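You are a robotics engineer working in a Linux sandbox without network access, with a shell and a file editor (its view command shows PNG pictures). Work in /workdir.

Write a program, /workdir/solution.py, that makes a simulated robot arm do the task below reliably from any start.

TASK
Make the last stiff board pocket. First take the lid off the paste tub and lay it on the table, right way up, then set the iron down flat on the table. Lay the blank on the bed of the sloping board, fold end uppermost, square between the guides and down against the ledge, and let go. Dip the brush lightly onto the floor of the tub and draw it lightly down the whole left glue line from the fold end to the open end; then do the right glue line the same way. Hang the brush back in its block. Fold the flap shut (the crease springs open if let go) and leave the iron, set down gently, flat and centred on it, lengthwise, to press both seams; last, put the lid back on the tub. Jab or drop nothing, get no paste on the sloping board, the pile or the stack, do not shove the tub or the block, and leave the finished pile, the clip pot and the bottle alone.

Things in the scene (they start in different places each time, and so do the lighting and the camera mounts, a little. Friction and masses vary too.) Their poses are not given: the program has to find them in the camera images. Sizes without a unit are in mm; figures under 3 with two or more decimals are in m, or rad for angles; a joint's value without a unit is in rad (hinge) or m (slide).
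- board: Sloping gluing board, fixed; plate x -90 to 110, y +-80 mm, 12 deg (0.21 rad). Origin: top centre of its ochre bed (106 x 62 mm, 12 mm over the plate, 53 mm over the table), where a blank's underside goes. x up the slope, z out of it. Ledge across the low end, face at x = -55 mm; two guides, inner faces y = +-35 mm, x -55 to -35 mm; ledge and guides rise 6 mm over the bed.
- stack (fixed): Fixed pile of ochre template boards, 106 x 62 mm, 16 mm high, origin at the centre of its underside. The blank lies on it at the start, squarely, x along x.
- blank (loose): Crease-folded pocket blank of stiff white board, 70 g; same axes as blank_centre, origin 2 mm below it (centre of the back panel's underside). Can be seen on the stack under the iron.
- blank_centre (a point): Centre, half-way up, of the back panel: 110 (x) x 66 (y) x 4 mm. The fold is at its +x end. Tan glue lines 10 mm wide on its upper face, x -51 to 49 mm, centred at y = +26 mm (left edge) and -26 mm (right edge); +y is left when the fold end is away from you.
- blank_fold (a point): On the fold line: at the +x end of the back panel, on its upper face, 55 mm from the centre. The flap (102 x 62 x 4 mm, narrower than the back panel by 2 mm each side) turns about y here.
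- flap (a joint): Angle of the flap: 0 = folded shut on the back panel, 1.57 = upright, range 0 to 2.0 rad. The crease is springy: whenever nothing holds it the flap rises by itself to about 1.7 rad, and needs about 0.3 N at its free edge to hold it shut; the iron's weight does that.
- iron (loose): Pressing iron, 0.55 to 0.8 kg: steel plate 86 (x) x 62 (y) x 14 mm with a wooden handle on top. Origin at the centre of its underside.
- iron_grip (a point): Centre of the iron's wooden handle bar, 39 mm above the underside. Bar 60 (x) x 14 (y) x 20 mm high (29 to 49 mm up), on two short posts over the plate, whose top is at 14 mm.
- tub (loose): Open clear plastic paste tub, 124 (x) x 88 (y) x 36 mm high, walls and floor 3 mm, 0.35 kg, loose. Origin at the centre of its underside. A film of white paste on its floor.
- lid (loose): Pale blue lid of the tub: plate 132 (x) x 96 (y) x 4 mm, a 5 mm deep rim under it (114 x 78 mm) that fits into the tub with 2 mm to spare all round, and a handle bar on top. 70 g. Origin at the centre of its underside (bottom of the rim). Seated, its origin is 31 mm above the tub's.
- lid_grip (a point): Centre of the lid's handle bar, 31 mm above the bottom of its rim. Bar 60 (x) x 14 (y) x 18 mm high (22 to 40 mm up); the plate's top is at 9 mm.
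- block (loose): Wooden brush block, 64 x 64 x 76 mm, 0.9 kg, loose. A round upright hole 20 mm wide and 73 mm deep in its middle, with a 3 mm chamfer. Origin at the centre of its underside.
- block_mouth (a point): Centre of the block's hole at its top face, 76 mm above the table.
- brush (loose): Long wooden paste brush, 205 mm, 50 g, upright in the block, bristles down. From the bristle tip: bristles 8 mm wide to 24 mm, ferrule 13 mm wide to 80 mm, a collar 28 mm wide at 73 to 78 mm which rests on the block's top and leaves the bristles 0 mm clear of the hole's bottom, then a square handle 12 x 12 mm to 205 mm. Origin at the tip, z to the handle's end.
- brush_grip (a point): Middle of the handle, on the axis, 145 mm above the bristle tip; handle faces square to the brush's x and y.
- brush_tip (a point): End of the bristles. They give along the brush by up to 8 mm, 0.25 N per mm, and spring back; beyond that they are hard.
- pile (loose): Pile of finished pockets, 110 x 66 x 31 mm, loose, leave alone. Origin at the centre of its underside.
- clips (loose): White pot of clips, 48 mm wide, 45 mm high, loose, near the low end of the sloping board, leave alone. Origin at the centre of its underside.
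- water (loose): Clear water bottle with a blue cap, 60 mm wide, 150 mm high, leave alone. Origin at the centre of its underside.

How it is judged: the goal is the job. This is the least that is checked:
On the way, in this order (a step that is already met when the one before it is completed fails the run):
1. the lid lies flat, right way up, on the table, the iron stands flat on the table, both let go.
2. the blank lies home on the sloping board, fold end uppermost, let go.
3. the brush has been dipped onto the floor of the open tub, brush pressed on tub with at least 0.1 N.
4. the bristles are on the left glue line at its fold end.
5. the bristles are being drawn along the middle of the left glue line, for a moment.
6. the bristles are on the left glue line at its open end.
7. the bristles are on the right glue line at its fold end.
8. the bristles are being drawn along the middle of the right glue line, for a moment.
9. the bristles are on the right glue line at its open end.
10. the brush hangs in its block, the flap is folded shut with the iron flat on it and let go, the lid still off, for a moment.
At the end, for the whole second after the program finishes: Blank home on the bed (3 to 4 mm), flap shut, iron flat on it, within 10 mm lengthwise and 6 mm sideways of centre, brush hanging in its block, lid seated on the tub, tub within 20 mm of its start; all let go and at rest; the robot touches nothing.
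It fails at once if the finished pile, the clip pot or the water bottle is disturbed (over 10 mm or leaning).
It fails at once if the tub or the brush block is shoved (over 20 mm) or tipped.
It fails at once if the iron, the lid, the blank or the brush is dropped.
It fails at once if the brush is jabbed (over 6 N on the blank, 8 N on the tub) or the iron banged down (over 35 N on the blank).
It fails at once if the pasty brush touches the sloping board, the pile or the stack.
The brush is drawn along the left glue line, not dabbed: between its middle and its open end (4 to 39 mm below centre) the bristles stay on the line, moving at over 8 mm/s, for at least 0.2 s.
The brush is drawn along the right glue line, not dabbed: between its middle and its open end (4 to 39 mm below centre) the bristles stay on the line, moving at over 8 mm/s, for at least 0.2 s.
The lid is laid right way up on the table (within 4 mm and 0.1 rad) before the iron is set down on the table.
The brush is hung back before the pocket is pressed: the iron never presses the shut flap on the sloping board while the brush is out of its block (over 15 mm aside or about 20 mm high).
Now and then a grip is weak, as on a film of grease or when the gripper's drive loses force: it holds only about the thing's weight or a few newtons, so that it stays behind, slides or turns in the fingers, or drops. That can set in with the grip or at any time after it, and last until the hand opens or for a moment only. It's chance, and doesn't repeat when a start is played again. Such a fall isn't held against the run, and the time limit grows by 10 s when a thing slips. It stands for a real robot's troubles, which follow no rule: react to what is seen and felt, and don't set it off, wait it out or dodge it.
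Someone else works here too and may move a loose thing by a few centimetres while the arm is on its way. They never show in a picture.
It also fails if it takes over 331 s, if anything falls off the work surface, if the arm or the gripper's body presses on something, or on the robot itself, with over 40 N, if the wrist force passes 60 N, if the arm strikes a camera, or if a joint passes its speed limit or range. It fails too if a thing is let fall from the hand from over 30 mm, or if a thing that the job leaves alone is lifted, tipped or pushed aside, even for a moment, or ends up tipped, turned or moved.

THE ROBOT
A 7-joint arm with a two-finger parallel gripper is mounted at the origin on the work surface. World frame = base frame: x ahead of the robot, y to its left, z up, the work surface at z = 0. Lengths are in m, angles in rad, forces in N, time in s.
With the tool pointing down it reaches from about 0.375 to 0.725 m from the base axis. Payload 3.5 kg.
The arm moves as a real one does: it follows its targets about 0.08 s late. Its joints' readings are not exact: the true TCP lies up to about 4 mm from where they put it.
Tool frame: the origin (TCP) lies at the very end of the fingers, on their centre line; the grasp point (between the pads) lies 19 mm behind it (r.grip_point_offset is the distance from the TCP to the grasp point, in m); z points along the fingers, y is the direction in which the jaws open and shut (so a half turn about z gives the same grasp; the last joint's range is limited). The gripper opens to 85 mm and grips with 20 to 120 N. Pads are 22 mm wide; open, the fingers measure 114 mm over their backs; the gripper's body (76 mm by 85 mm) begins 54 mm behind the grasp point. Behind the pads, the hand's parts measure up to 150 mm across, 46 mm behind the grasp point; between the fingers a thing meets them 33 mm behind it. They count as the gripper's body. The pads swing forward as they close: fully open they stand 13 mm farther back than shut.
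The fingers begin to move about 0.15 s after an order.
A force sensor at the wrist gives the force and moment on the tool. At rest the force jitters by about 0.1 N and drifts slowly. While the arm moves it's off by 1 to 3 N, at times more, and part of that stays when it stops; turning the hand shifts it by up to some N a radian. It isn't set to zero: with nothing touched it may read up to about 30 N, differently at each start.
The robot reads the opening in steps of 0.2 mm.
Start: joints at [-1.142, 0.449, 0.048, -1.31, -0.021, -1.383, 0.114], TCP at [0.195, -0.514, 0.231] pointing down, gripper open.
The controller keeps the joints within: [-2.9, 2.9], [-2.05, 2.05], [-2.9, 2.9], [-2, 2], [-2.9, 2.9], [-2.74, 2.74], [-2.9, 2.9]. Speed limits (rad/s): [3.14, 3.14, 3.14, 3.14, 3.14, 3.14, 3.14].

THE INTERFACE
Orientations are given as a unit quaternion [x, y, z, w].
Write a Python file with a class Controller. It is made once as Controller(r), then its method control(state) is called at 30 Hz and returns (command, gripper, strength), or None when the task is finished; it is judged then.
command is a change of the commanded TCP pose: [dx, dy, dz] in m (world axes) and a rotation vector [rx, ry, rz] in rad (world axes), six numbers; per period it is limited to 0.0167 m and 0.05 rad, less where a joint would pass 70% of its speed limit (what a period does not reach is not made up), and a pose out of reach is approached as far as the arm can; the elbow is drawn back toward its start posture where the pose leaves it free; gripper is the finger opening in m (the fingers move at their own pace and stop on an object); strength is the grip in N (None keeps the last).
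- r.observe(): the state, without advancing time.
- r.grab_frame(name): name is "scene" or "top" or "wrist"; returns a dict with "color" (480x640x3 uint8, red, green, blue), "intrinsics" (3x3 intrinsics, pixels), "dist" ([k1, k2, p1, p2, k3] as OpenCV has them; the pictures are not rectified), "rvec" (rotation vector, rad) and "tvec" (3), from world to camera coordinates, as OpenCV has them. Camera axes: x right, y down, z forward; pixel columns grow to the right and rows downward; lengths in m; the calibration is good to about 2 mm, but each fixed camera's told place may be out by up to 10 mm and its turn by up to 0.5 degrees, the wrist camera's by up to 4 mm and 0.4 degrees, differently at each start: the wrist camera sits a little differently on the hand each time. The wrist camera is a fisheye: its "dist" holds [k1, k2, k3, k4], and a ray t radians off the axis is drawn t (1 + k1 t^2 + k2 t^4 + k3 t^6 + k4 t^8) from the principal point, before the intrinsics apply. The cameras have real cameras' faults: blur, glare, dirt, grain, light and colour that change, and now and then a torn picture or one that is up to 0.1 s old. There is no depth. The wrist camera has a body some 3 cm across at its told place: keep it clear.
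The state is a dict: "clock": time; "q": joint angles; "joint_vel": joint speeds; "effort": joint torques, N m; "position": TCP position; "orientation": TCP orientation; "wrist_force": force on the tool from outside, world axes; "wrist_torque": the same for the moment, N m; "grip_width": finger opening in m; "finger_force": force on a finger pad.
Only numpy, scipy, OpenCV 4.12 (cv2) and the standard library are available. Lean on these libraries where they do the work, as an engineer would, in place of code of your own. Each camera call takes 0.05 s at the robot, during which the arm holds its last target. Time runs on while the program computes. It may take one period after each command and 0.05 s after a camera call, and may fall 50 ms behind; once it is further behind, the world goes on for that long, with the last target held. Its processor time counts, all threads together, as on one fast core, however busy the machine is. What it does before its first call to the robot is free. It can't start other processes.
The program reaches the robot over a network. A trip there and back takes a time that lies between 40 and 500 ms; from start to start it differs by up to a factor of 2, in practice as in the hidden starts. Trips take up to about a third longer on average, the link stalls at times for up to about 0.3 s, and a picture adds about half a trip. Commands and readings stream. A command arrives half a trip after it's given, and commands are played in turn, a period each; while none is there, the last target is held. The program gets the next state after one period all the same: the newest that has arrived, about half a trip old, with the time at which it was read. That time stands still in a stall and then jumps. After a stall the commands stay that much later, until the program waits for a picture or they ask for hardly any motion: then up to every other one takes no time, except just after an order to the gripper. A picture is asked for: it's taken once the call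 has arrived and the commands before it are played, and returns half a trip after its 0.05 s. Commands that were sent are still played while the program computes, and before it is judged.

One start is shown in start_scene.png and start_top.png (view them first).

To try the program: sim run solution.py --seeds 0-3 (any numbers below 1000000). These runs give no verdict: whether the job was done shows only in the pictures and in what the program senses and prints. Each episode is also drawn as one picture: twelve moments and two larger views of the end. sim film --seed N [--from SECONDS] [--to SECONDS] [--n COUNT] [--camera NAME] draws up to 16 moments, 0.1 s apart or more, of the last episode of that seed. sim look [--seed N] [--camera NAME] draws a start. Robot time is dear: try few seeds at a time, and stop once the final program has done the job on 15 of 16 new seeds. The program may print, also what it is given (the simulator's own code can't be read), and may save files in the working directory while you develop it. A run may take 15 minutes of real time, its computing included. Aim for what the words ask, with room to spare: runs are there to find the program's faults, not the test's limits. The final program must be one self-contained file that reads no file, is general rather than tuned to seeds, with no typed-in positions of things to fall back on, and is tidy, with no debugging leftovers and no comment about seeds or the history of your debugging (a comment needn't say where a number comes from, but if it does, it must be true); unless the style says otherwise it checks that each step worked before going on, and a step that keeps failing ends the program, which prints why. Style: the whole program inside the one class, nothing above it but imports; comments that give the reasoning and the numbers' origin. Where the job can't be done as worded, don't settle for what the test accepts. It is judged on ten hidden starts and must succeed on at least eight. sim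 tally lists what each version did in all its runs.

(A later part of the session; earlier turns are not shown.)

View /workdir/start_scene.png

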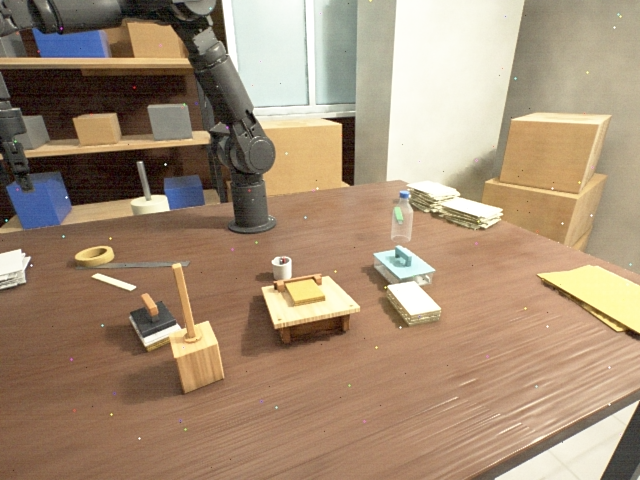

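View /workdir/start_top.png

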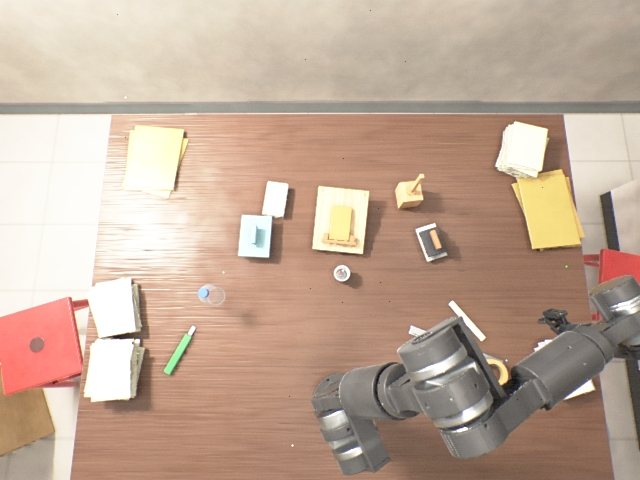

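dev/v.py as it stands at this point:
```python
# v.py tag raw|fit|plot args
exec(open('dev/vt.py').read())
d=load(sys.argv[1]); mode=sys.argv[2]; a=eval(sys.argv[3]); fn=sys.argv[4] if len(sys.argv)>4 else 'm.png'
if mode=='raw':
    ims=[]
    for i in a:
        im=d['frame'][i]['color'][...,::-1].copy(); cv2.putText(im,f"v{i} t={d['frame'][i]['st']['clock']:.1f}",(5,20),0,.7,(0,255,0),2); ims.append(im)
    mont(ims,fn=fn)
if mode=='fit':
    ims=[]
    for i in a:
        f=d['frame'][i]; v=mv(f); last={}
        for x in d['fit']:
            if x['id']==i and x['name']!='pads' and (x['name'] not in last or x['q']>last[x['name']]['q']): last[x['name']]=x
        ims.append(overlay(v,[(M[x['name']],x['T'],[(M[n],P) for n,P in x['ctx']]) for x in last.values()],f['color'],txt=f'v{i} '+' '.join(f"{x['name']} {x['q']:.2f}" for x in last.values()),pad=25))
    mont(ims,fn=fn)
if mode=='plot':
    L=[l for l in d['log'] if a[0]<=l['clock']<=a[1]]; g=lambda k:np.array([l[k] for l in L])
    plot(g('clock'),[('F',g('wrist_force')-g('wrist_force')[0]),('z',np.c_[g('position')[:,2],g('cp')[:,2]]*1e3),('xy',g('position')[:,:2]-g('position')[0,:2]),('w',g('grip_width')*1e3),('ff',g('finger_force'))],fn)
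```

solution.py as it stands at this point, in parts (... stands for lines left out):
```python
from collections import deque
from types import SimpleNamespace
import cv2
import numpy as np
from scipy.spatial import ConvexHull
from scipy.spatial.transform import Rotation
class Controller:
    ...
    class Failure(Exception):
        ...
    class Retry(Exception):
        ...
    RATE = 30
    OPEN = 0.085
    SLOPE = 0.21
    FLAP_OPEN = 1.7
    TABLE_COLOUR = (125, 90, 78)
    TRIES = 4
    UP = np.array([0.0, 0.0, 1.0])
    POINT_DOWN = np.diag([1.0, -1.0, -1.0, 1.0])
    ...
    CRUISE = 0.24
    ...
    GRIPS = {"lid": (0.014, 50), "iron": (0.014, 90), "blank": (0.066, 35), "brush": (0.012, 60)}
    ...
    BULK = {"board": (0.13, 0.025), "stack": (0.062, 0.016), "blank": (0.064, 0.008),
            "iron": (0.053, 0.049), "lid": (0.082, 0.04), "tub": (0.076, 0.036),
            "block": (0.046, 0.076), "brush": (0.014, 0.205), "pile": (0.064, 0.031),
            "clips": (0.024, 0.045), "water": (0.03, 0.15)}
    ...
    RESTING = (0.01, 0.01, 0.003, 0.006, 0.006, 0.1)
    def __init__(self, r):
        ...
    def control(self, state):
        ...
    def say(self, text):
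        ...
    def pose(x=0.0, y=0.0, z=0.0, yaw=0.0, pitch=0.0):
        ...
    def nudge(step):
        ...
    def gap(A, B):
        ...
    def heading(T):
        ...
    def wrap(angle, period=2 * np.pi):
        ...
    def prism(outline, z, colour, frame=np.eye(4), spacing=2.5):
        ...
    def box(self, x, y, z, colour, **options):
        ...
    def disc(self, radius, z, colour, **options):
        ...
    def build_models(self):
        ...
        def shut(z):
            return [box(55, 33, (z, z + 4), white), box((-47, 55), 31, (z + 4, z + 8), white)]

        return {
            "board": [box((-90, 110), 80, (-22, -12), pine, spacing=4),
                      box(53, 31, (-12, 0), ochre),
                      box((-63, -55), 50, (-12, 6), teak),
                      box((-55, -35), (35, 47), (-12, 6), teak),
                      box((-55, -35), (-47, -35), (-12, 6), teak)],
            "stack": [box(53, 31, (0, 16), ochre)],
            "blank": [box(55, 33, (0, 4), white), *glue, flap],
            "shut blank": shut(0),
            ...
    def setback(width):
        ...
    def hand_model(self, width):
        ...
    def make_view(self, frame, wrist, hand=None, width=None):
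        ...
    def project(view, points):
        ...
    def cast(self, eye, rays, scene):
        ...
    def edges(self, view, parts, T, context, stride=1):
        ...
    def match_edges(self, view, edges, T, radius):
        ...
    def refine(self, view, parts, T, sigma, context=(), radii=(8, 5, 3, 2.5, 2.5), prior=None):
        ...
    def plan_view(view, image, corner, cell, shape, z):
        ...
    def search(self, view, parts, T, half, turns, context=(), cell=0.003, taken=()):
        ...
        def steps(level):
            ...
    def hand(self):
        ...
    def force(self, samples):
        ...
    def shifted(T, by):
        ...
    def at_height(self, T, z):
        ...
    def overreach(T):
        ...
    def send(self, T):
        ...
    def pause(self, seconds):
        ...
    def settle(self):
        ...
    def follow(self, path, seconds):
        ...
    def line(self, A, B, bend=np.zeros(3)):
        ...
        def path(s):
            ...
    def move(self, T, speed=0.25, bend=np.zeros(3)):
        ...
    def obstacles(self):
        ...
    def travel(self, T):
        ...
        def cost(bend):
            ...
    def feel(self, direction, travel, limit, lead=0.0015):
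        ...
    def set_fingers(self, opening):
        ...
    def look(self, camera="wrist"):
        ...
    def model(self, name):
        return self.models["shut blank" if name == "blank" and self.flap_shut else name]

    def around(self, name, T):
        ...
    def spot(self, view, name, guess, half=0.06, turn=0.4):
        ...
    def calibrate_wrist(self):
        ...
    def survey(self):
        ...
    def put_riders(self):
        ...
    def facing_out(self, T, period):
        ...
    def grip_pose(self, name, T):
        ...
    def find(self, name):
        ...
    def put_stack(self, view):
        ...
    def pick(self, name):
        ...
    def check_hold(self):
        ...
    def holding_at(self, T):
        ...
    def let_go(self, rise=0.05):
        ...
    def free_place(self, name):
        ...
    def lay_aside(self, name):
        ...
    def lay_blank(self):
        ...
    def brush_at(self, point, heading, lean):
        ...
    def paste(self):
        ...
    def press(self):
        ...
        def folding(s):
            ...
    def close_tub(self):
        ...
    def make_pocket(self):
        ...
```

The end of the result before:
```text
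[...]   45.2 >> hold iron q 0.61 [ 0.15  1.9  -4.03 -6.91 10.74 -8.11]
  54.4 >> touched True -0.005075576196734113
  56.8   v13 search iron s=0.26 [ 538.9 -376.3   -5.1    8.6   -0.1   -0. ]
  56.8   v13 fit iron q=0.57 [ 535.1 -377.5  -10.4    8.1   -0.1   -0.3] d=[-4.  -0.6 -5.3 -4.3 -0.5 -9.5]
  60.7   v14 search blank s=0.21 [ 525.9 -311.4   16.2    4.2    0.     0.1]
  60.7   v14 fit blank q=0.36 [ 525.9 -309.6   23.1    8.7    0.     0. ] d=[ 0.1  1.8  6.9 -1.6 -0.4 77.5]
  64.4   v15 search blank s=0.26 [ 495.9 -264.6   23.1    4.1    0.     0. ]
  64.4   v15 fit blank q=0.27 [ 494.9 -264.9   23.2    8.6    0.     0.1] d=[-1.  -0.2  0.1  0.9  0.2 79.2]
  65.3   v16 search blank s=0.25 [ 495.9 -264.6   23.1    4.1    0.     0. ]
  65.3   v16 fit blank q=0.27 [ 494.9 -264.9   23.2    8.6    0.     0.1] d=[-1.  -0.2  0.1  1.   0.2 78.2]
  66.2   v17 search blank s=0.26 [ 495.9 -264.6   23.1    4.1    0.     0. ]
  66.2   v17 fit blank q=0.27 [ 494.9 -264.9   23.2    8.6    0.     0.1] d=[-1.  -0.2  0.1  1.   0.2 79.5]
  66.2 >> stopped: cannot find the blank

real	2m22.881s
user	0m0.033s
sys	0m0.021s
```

```bash
cd /workdir; python3 dev/v.py 9323 fit "[7,8,10,11,12,13,14,15]"; python3 dev/v.py 9323 raw "[8,9,11,12,14,15]" m2.png; python3 dev/v.py 9323 plot "(16,60)" p.png
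```

View /workdir/m.png

View /workdir/m2.png

View /workdir/p.png

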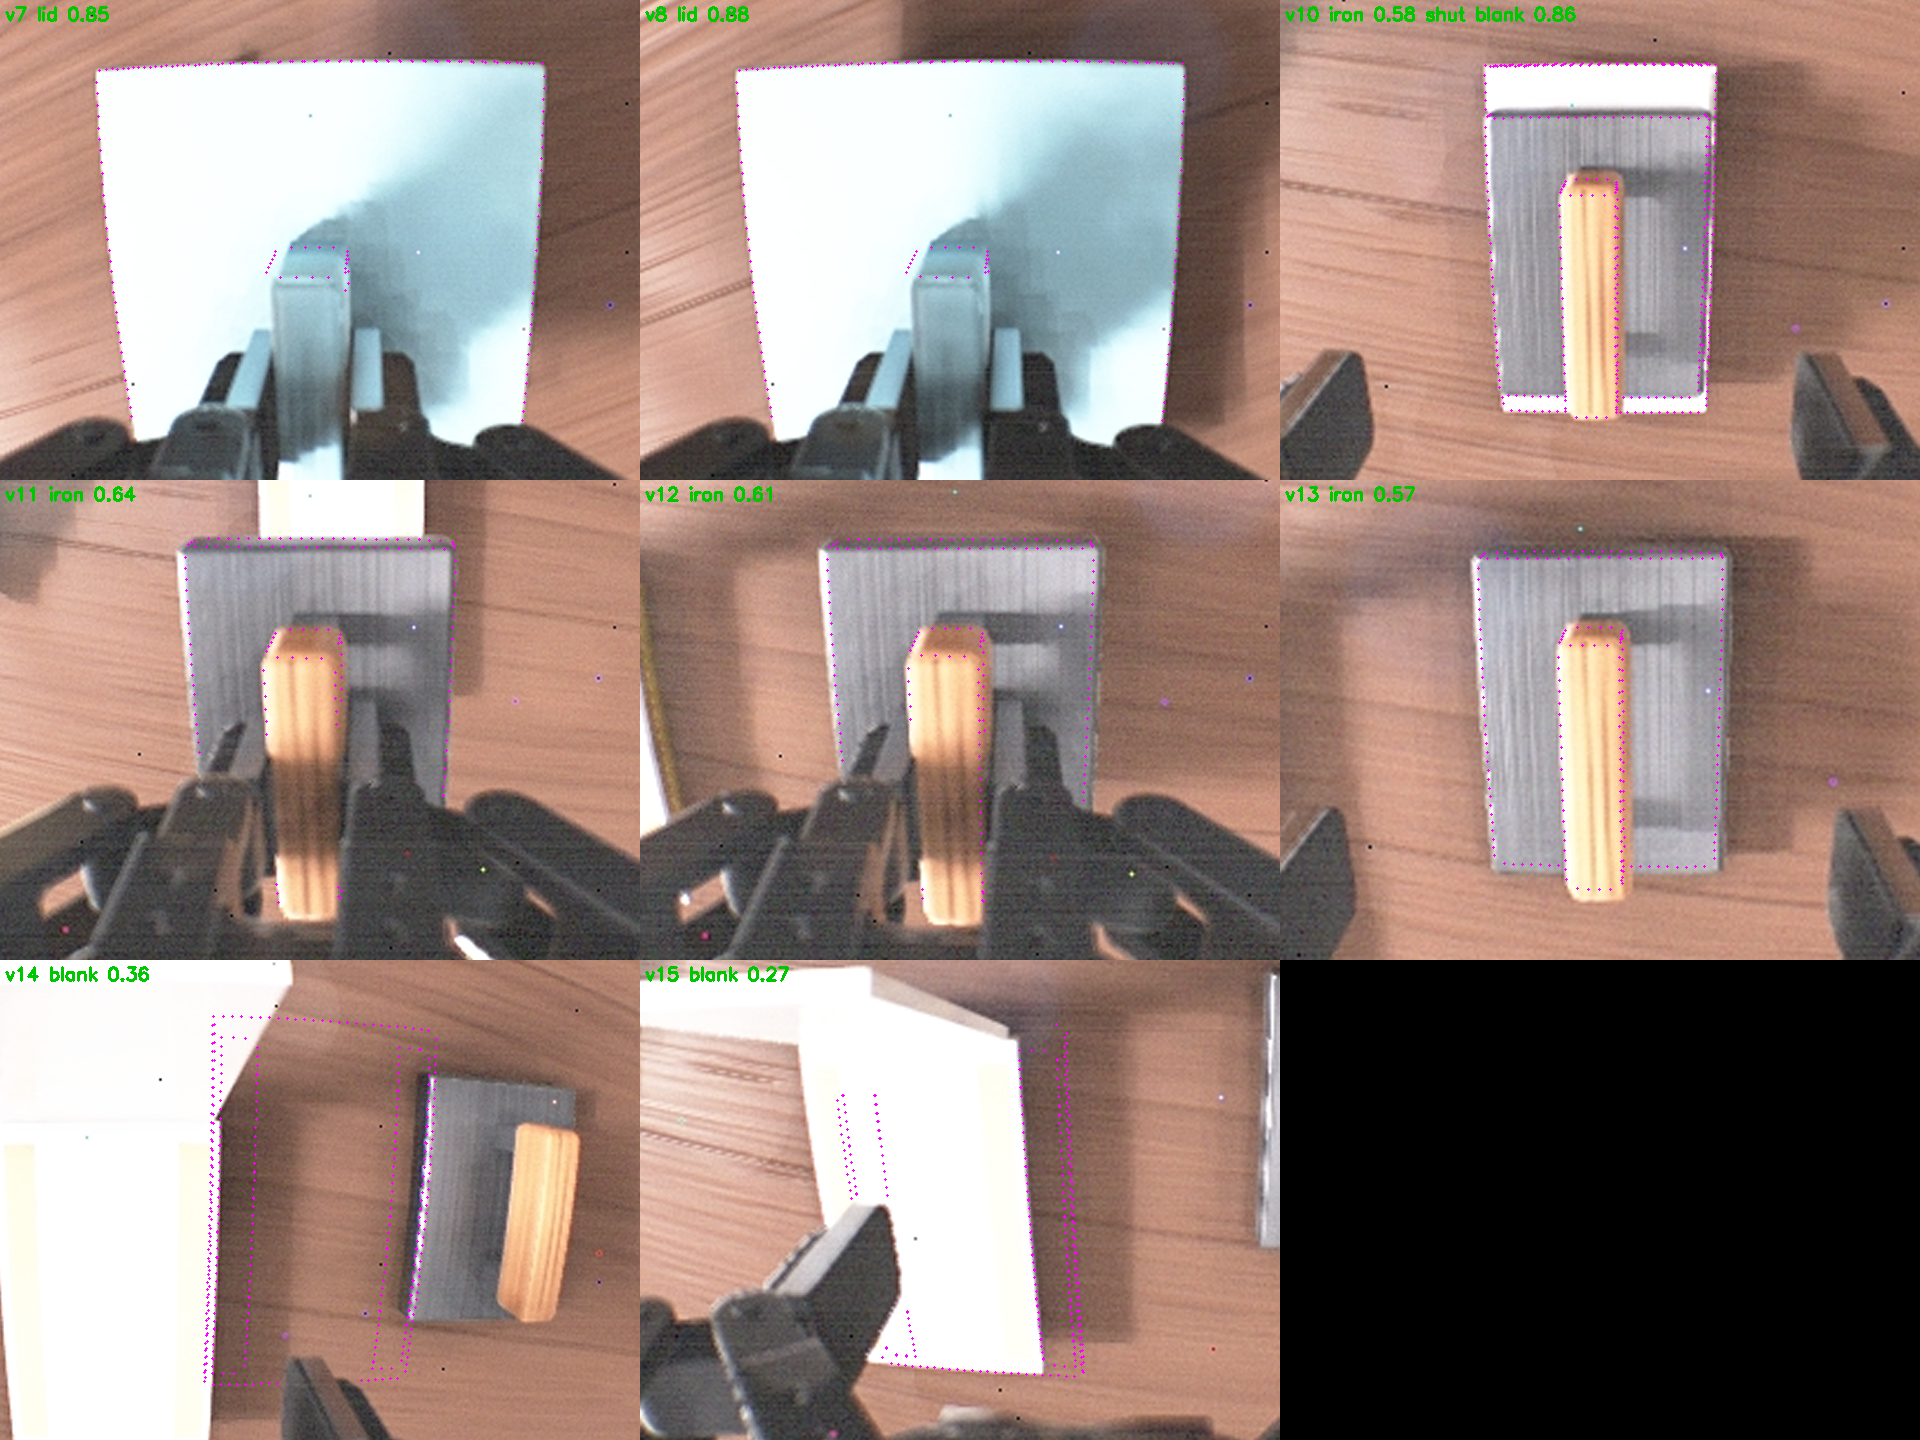

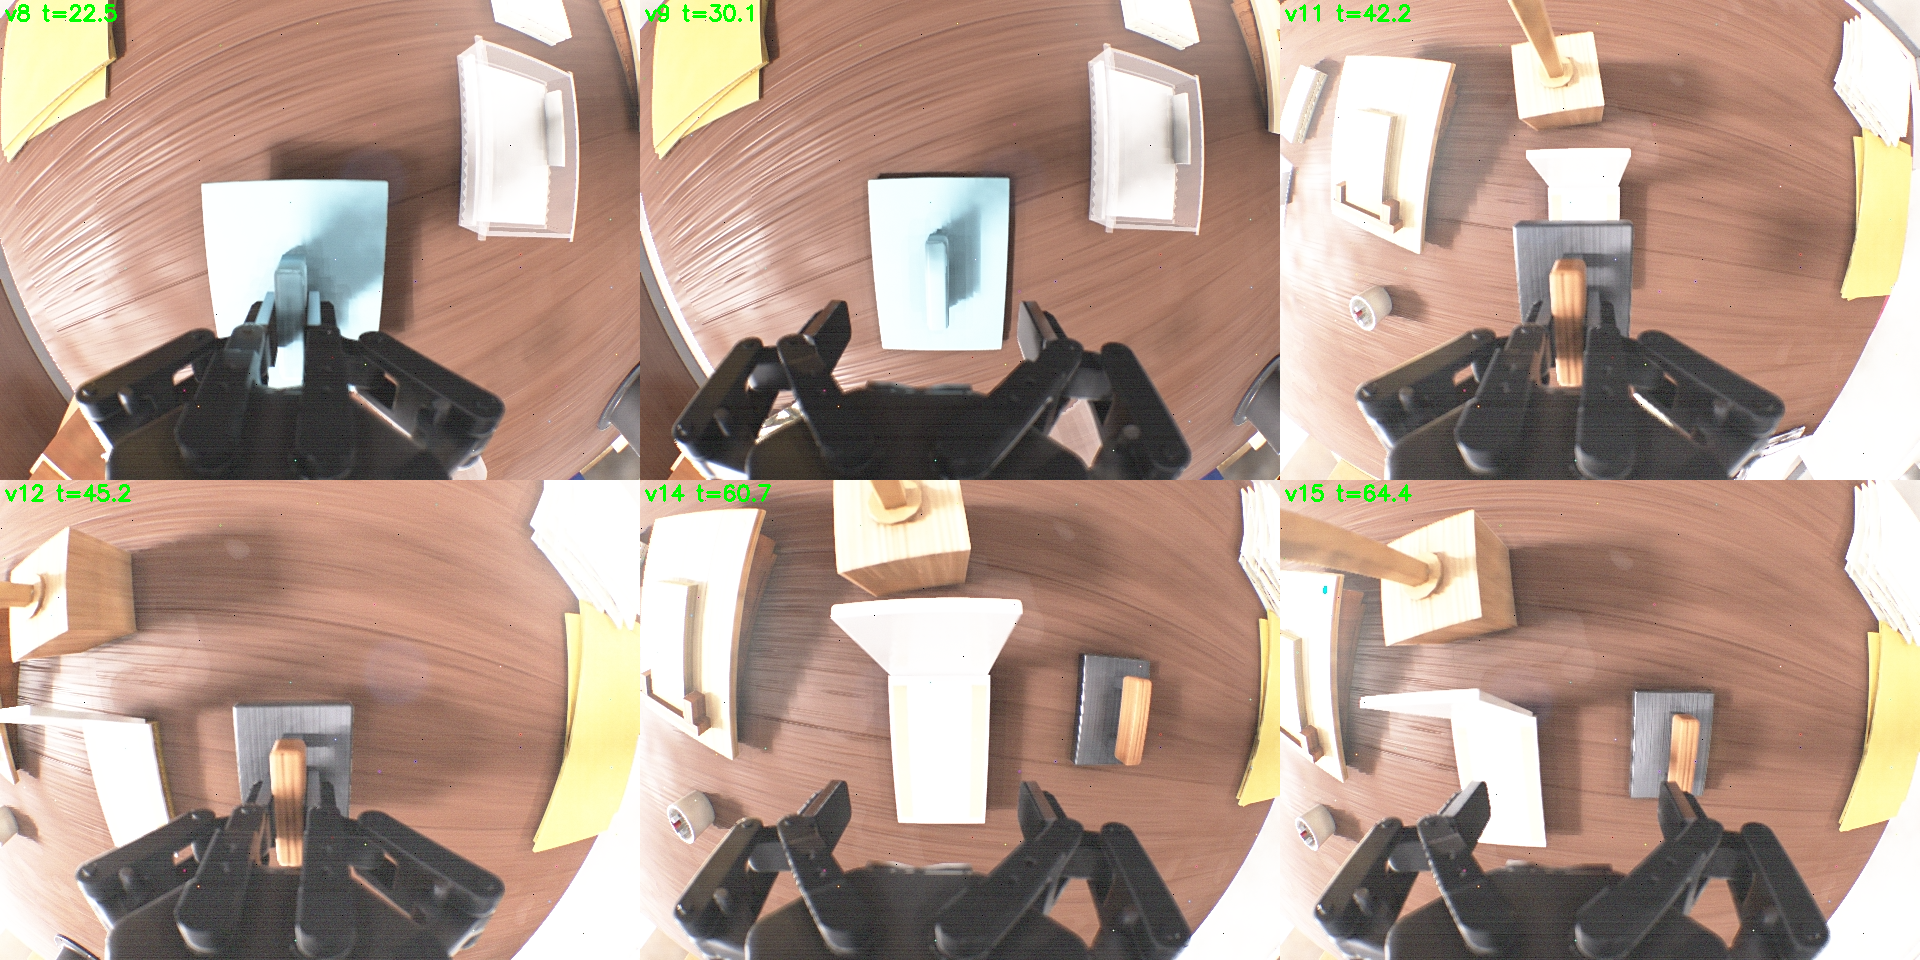

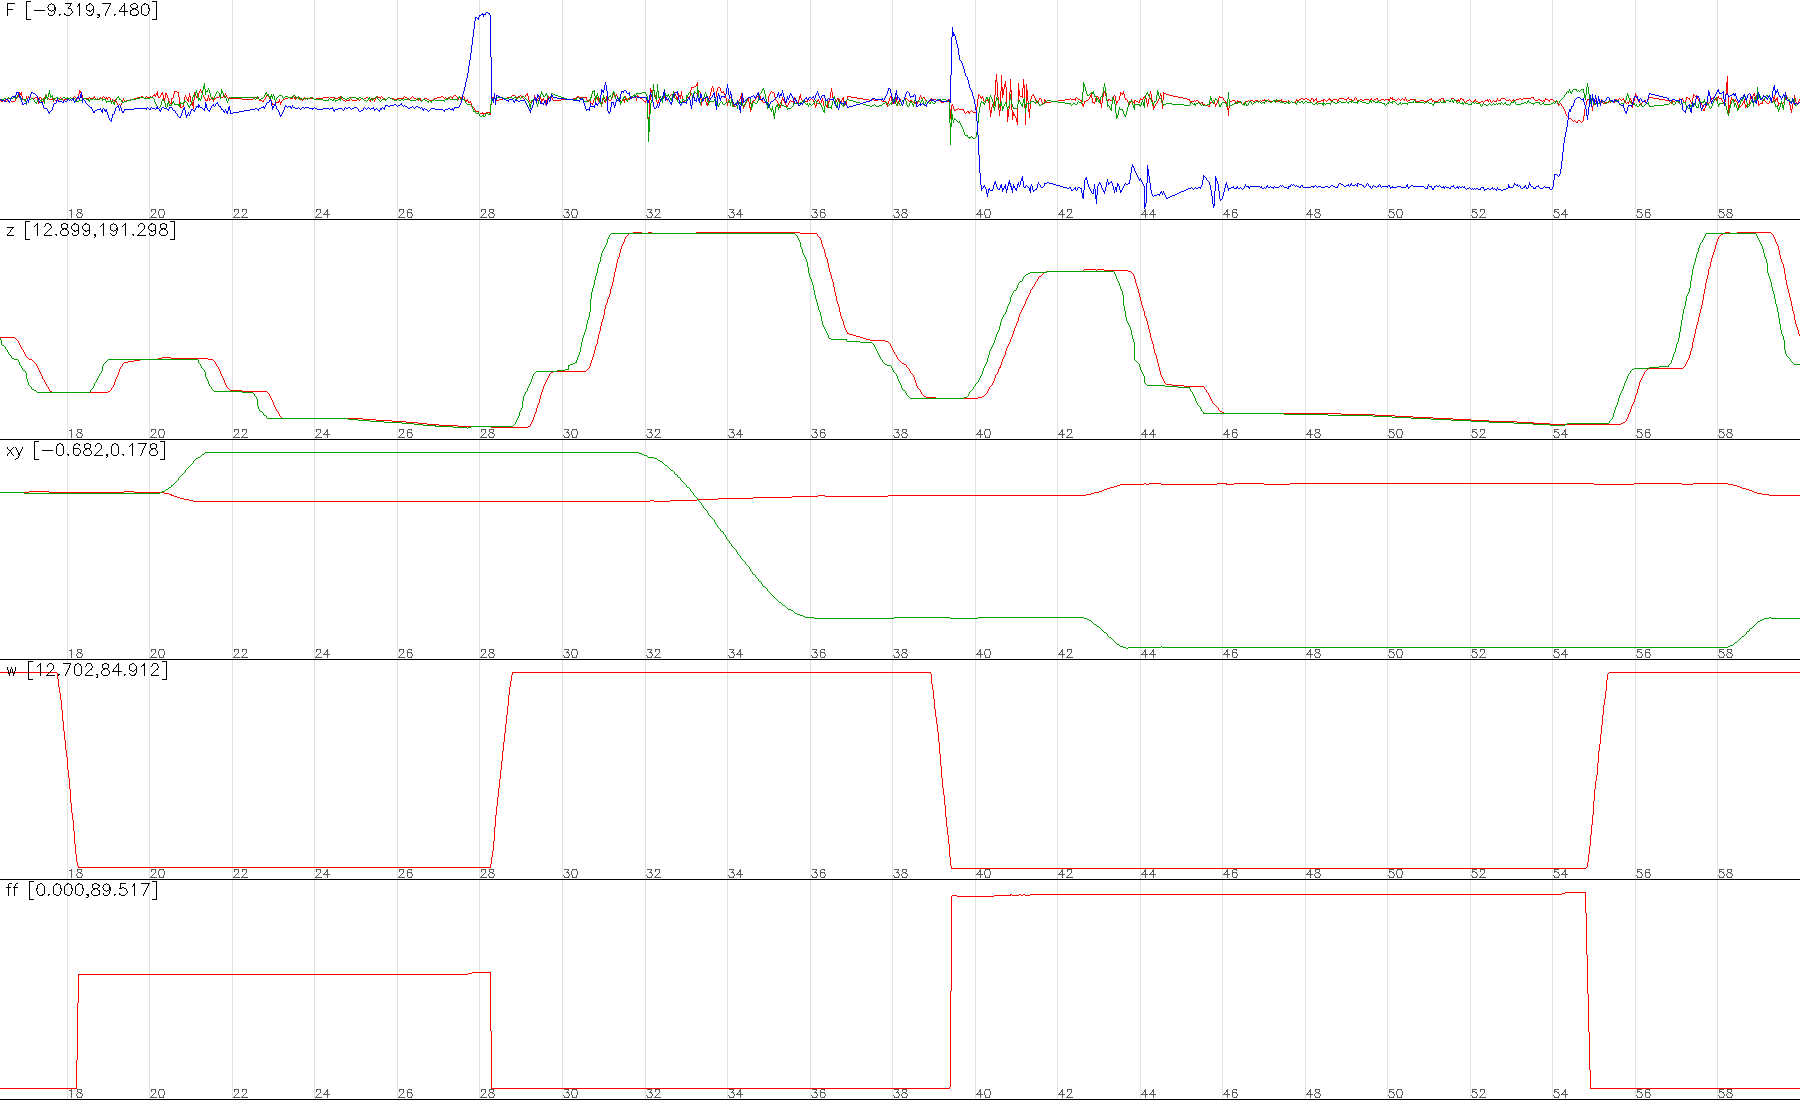

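```bash
cd /workdir; cat > dev/t6.py <<'E'
exec(open('dev/vt.py').read())
d=load(9323)
for a,b,k in((22.5,28.5,4),(45,48.5,4),(53.2,55,2)):
    for l in [l for l in d['log'] if a<l['clock']<b][::k]: print(round(l['clock'],2),l['cp']*1e3,(l['position']-l['cp'])*1e3,l['wrist_force'])
    print()
from scipy.optimize import minimize
steel,teak=(78,80,88),(205,140,100)
for dims in [(42.3,30.3,1,12.5,29,6.4,30.5,47.5),(43,31,0,14,30,7,29,49),(43,31,1,13,29.5,7,30,48),(43,31,.5,13.5,29.5,6.8,30,48.5)]:
    m=[c.box(dims[0],dims[1],dims[2:4],steel),c.box(dims[4],dims[5],dims[6:8],teak)]
    print(dims)
    for i,T in((10,c.pose(.486,-.251,.024,.15)),(11,c.pose(.487,-.251,.139,.15)),(12,c.pose(.534,-.38,.034,.15)),(13,c.pose(.535,-.379,0,.15)),(14,c.pose(.535,-.379,0,.15)),(15,c.pose(.535,-.379,0,.15))):
        v=mv(d['frame'][i]); R,q=c.refine(v,m,T,c.RESTING,[(M['shut blank'],T@c.pose(z=-.008))] if i==10 else []); print(i,round(q,2),show(R))
E
python3 dev/t6.py
```

```text
22.53 [460.19 474.74  43.55] [-0.01 -0.12  2.86] [  8.71  18.33 -31.33]
22.6 [460.02 474.88  34.05] [ 0.14 -0.27 12.35] [  8.64  18.4  -31.28]
22.79 [459.85 475.03  24.55] [ 0.38 -0.34 21.78] [  8.54  18.42 -31.2 ]
22.92 [459.8  475.07  21.61] [ 0.52 -0.14 20.34] [  8.59  18.28 -30.44]
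23.05 [459.8  475.07  21.61] [-0.29  0.06  9.83] [  8.1   18.01 -30.75]
23.18 [459.8  475.07  21.61] [-0.9   0.21  1.53] [  8.13  18.49 -31.95]
23.33 [459.8  475.07  21.61] [-0.83  0.37 -0.33] [  8.64  18.41 -31.17]
23.46 [459.8  475.07  21.61] [-0.78  0.34 -0.31] [  8.67  18.31 -30.98]
23.6 [459.8  475.07  21.61] [-0.75  0.28 -0.29] [  8.7   18.4  -31.17]
23.73 [459.8  475.07  21.61] [-0.71  0.23 -0.28] [  8.57  18.21 -31.14]
23.83 [459.8  475.07  21.61] [-0.69  0.19 -0.26] [  8.66  18.16 -31.16]
23.95 [459.8  475.07  21.61] [-0.65  0.15 -0.24] [  8.77  18.24 -31.26]
24.06 [459.8  475.07  21.61] [-0.62  0.11 -0.23] [  8.62  18.2  -31.35]
24.06 [459.8  475.07  21.61] [-0.62  0.11 -0.23] [  8.62  18.2  -31.35]
24.39 [459.8  475.07  21.61] [-0.72  0.13 -0.24] [  8.72  18.21 -31.25]
24.5 [459.8  475.07  21.61] [-0.73  0.11 -0.25] [  8.65  18.05 -31.28]
24.62 [459.8  475.07  21.61] [-0.73  0.09 -0.23] [  8.81  18.11 -31.19]
24.77 [459.8  475.07  21.11] [-0.63  0.32  0.47] [  8.48  18.18 -31.26]
24.93 [459.8  475.07  20.61] [-0.57  0.42  1.07] [  8.47  18.33 -31.22]
25.05 [459.8  475.07  20.13] [-0.6   0.36  1.34] [  8.7   18.17 -31.3 ]
25.18 [459.8  475.07  19.74] [-0.58  0.38  1.34] [  8.56  18.18 -31.3 ]
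25.32 [459.8  475.07  19.32] [-0.45  0.53  1.34] [  8.5   18.38 -31.2 ]
25.43 [459.8  475.07  19.01] [-0.37  0.63  1.34] [  8.69  18.29 -31.17]
25.6 [459.8  475.07  18.59] [-0.25  0.77  1.29] [  8.68  18.01 -31.22]
25.73 [459.8  475.07  18.24] [-0.19  0.84  1.34] [  8.54  18.14 -30.95]
25.78 [459.8  475.07  18.15] [-0.16  0.88  1.34] [  8.78  18.37 -31.03]
25.97 [459.8  475.07  18.02] [-0.22  0.78  0.92] [  8.55  18.11 -30.89]
26.1 [459.8  475.07  17.52] [-0.4   0.57  0.98] [  8.66  18.15 -30.84]
26.26 [459.8  475.07  17.02] [-0.52  0.49  1.15] [  8.68  18.16 -31.13]
26.38 [459.8  475.07  16.63] [-0.52  0.48  1.34] [  8.8   18.06 -31.07]
26.52 [459.8  475.07  16.13] [-0.56  0.43  1.26] [  8.5   18.28 -31.17]
26.6 [459.8  475.07  15.74] [-0.55  0.41  1.34] [  8.45  18.06 -31.16]
26.79 [459.8  475.07  15.25] [-0.59  0.42  1.1 ] [  8.48  18.12 -31.42]
26.92 [459.8  475.07  14.75] [-0.59  0.42  1.15] [  8.64  18.1  -31.31]
26.92 [459.8  475.07  14.55] [-0.59  0.42  1.34] [  8.64  18.1  -31.31]
27.18 [459.8  475.07  14.18] [-0.59  0.4   1.  ] [  8.74  18.17 -31.32]
27.33 [459.8  475.07  13.83] [-0.57  0.4   1.34] [  8.66  18.21 -31.26]
27.45 [459.8  475.07  13.38] [-0.54  0.38  1.34] [  8.7   18.14 -31.13]
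27.59 [459.8  475.07  13.07] [-0.5   0.32  1.34] [  8.83  18.21 -30.09]
27.73 [459.8  475.07  13.12] [-0.36  0.36  1.06] [  8.29  17.77 -27.86]
27.86 [459.8  475.07  14.34] [-0.24  0.33 -0.43] [  7.92  17.18 -24.74]
27.99 [459.8  475.07  14.34] [-0.2   0.31 -0.5 ] [  7.2   16.81 -23.26]
28.1 [459.8  475.07  14.34] [-0.2   0.31 -0.5 ] [  7.34  16.74 -23.15]
28.26 [459.8  475.07  14.34] [-0.21  0.31 -0.5 ] [  7.33  17.16 -23.26]
28.39 [459.8  475.07  14.34] [-0.34  0.26 -0.77] [  8.59  18.24 -30.88]
28.42 [459.8  475.07  14.34] [-0.34  0.29 -0.69] [  8.5   18.35 -30.08]
28.42 [459.8  475.07  14.34] [-0.34  0.29 -0.69] [  8.5   18.35 -30.08]

45.2 [ 534.33 -380.68   49.51] [-0.07 -0.07  1.35] [  8.57  17.67 -38.06]
45.33 [ 534.64 -380.41   41.2 ] [-0.36 -0.32  9.62] [  8.52  17.82 -38.12]
45.47 [ 535.   -380.09   31.17] [-0.62 -0.54 19.62] [  8.24  17.74 -38.06]
45.56 [ 535.18 -379.93   26.3 ] [-0.33 -0.83 23.93] [  8.12  17.69 -37.  ]
45.72 [ 535.18 -379.93   26.3 ] [ 0.07 -0.47 14.25] [  8.32  18.41 -37.92]
45.82 [ 535.18 -379.93   26.3 ] [-0.22  0.41  7.61] [  8.49  18.03 -39.51]
45.98 [ 535.18 -379.93   26.3 ] [1.53 0.08 1.49] [  8.74  17.59 -39.11]
46.12 [ 535.18 -379.93   26.3 ] [0.62 0.96 0.21] [  8.31  17.59 -37.63]
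46.27 [ 535.18 -379.93   26.3 ] [0.63 1.26 0.15] [  8.5   17.73 -37.94]
46.38 [ 535.18 -379.93   26.3 ] [0.87 1.36 0.1 ] [  8.5   17.8  -37.88]
46.53 [ 535.18 -379.93   26.3 ] [ 1.02  1.59 -0.05] [  8.27  17.7  -38.02]
46.67 [ 535.18 -379.93   26.3 ] [ 1.08  1.64 -0.13] [  8.38  18.   -38.08]
46.77 [ 535.18 -379.93   26.3 ] [ 0.99  1.49 -0.18] [  8.38  17.87 -37.94]
46.94 [ 535.18 -379.93   26.3 ] [ 0.71  1.12 -0.26] [  8.47  17.95 -37.98]
47.06 [ 535.18 -379.93   26.3 ] [ 0.63  1.01 -0.32] [  8.41  18.06 -38.06]
47.2 [ 535.18 -379.93   26.3 ] [ 0.58  0.96 -0.39] [  8.43  17.95 -37.98]
47.33 [ 535.18 -379.93   26.3 ] [ 0.55  0.97 -0.44] [  8.41  18.15 -37.99]
47.45 [ 535.18 -379.93   25.92] [ 0.55  0.98 -0.12] [  8.56  17.95 -37.91]
47.61 [ 535.18 -379.93   25.42] [0.63 0.93 0.67] [  8.29  18.01 -38.06]
47.71 [ 535.18 -379.93   25.18] [0.69 0.88 1.14] [  8.32  17.94 -37.82]
47.84 [ 535.18 -379.93   25.16] [0.78 0.83 1.02] [  8.48  18.05 -37.95]
47.98 [ 535.18 -379.93   25.  ] [0.88 0.77 1.02] [  8.58  17.82 -38.03]
48.14 [ 535.18 -379.93   24.92] [0.9  0.75 1.02] [  8.39  17.92 -37.99]
48.26 [ 535.18 -379.93   24.87] [0.91 0.74 1.02] [  8.57  17.84 -37.85]
48.35 [ 535.18 -379.93   24.82] [0.92 0.73 1.02] [  8.39  17.84 -37.92]

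53.23 [ 535.18 -379.93   16.99] [0.76 0.83 0.97] [  8.7   17.8  -37.85]
53.3 [ 535.18 -379.93   16.74] [0.73 0.87 1.  ] [  8.62  17.86 -38.01]
53.37 [ 535.18 -379.93   16.71] [0.74 0.85 1.02] [  8.64  17.89 -37.87]
53.42 [ 535.18 -379.93   16.71] [0.75 0.85 1.02] [  8.64  18.14 -38.  ]
53.51 [ 535.18 -379.93   16.61] [0.84 0.79 1.02] [  8.71  17.88 -37.89]
53.56 [ 535.18 -379.93   16.4 ] [0.82 0.83 1.02] [  8.66  17.75 -38.08]
53.62 [ 535.18 -379.93   16.22] [0.75 0.88 1.02] [  8.51  17.94 -37.93]
53.7 [ 535.18 -379.93   16.04] [0.78 0.88 1.02] [  8.61  17.94 -38.03]
53.77 [ 535.18 -379.93   15.96] [0.76 0.88 1.02] [  8.36  17.84 -38.13]
53.79 [ 535.18 -379.93   15.95] [0.75 0.87 1.02] [  8.51  17.89 -38.02]
53.85 [ 535.18 -379.93   15.83] [0.79 0.81 1.02] [  8.7   17.77 -37.97]
53.97 [ 535.18 -379.93   15.58] [0.77 0.83 0.95] [  8.55  17.78 -38.13]
54.03 [ 535.18 -379.93   15.38] [0.77 0.83 1.02] [  8.44  17.89 -37.88]
54.1 [ 535.18 -379.93   15.33] [0.78 0.83 1.02] [  8.43  18.06 -36.92]
54.13 [ 535.18 -379.93   15.33] [0.78 0.84 1.03] [  8.36  17.9  -36.95]
54.2 [ 535.18 -379.93   15.33] [0.8  0.81 1.03] [  8.19  18.11 -36.76]
54.28 [ 535.18 -379.93   15.54] [0.85 0.76 0.76] [  7.88  18.37 -34.5 ]
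54.37 [ 535.18 -379.93   16.55] [ 0.86  0.72 -0.3 ] [  7.1   18.84 -32.6 ]
54.43 [ 535.18 -379.93   16.78] [ 0.86  0.7  -0.56] [  6.96  19.02 -31.31]
54.48 [ 535.18 -379.93   16.78] [ 0.87  0.69 -0.56] [  6.9   18.73 -31.05]
54.56 [ 535.18 -379.93   16.78] [ 0.87  0.69 -0.58] [  6.81  19.01 -30.55]
54.62 [ 535.18 -379.93   16.78] [ 0.87  0.68 -0.59] [  6.63  18.88 -30.25]
54.67 [ 535.18 -379.93   16.78] [ 0.87  0.68 -0.58] [  6.77  18.83 -30.25]
54.76 [ 535.18 -379.93   16.78] [ 0.87  0.69 -0.58] [  6.74  19.01 -30.41]
54.79 [ 535.18 -379.93   16.78] [ 0.86  0.69 -0.58] [  7.48  18.41 -30.88]
54.86 [ 535.18 -379.93   16.78] [ 0.85  0.74 -0.6 ] [  8.54  19.55 -32.14]
54.96 [ 535.18 -379.93   16.78] [ 0.78  0.73 -0.6 ] [  8.26  18.17 -31.05]

(42.3, 30.3, 1, 12.5, 29, 6.4, 30.5, 47.5)
10 0.49 [ 486.5 -250.6   20.1    8.3   -0.1    0.1]
11 0.62 [ 487.4 -250.8  136.5    7.3   -0.1    0. ]
12 0.6 [ 534.2 -378.8   26.2    7.8    0.    -0.3]
13 0.51 [ 536.7 -377.6   -1.9    8.2    0.     0.1]
14 0.81 [ 536.6 -377.3   -1.3    8.7    0.1   -0. ]
15 0.49 [ 536.4 -377.5    0.4    8.8   -0.     0.1]
(43, 31, 0, 14, 30, 7, 29, 49)
10 0.56 [ 486.8 -250.2   16.8    8.5    0.     0.3]
11 0.74 [ 485.9 -250.7  132.1    7.9   -0.1   -0.3]
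12 0.68 [ 534.2 -380.2   28.2    8.8    0.    -0.2]
13 0.5 [ 535.9 -377.6   -5.7    7.9   -0.     0.1]
14 0.68 [ 536.  -380.7   -7.5    8.4    0.1   -0.2]
15 0.55 [ 536.1 -378.4   -2.8    9.1   -0.    -0. ]
(43, 31, 1, 13, 29.5, 7, 30, 48)
10 0.57 [ 486.9 -250.3   17.8    8.5    0.     0.3]
11 0.65 [ 486.6 -250.7  133.3    7.8    0.1   -0.2]
12 0.63 [ 534.2 -380.2   29.     8.9    0.1   -0.2]
13 0.49 [ 536.  -377.6   -4.3    7.9   -0.     0.1]
14 0.81 [ 536.3 -379.6   -4.9    8.6    0.    -0.1]
15 0.54 [ 536.1 -378.3   -2.3    8.8    0.     0. ]
(43, 31, 0.5, 13.5, 29.5, 6.8, 30, 48.5)
10 0.55 [ 487.  -250.3   18.     8.5   -0.1    0.2]
11 0.67 [ 486.4 -250.7  132.9    7.6    0.1   -0.2]
12 0.64 [ 534.1 -380.4   27.5    8.6    0.     0. ]
13 0.49 [ 536.  -377.5   -4.6    8.1   -0.     0.1]
14 0.81 [ 536.2 -380.    -5.8    8.6    0.    -0.2]
15 0.54 [ 536.1 -378.3   -2.5    8.7    0.     0. ]
```

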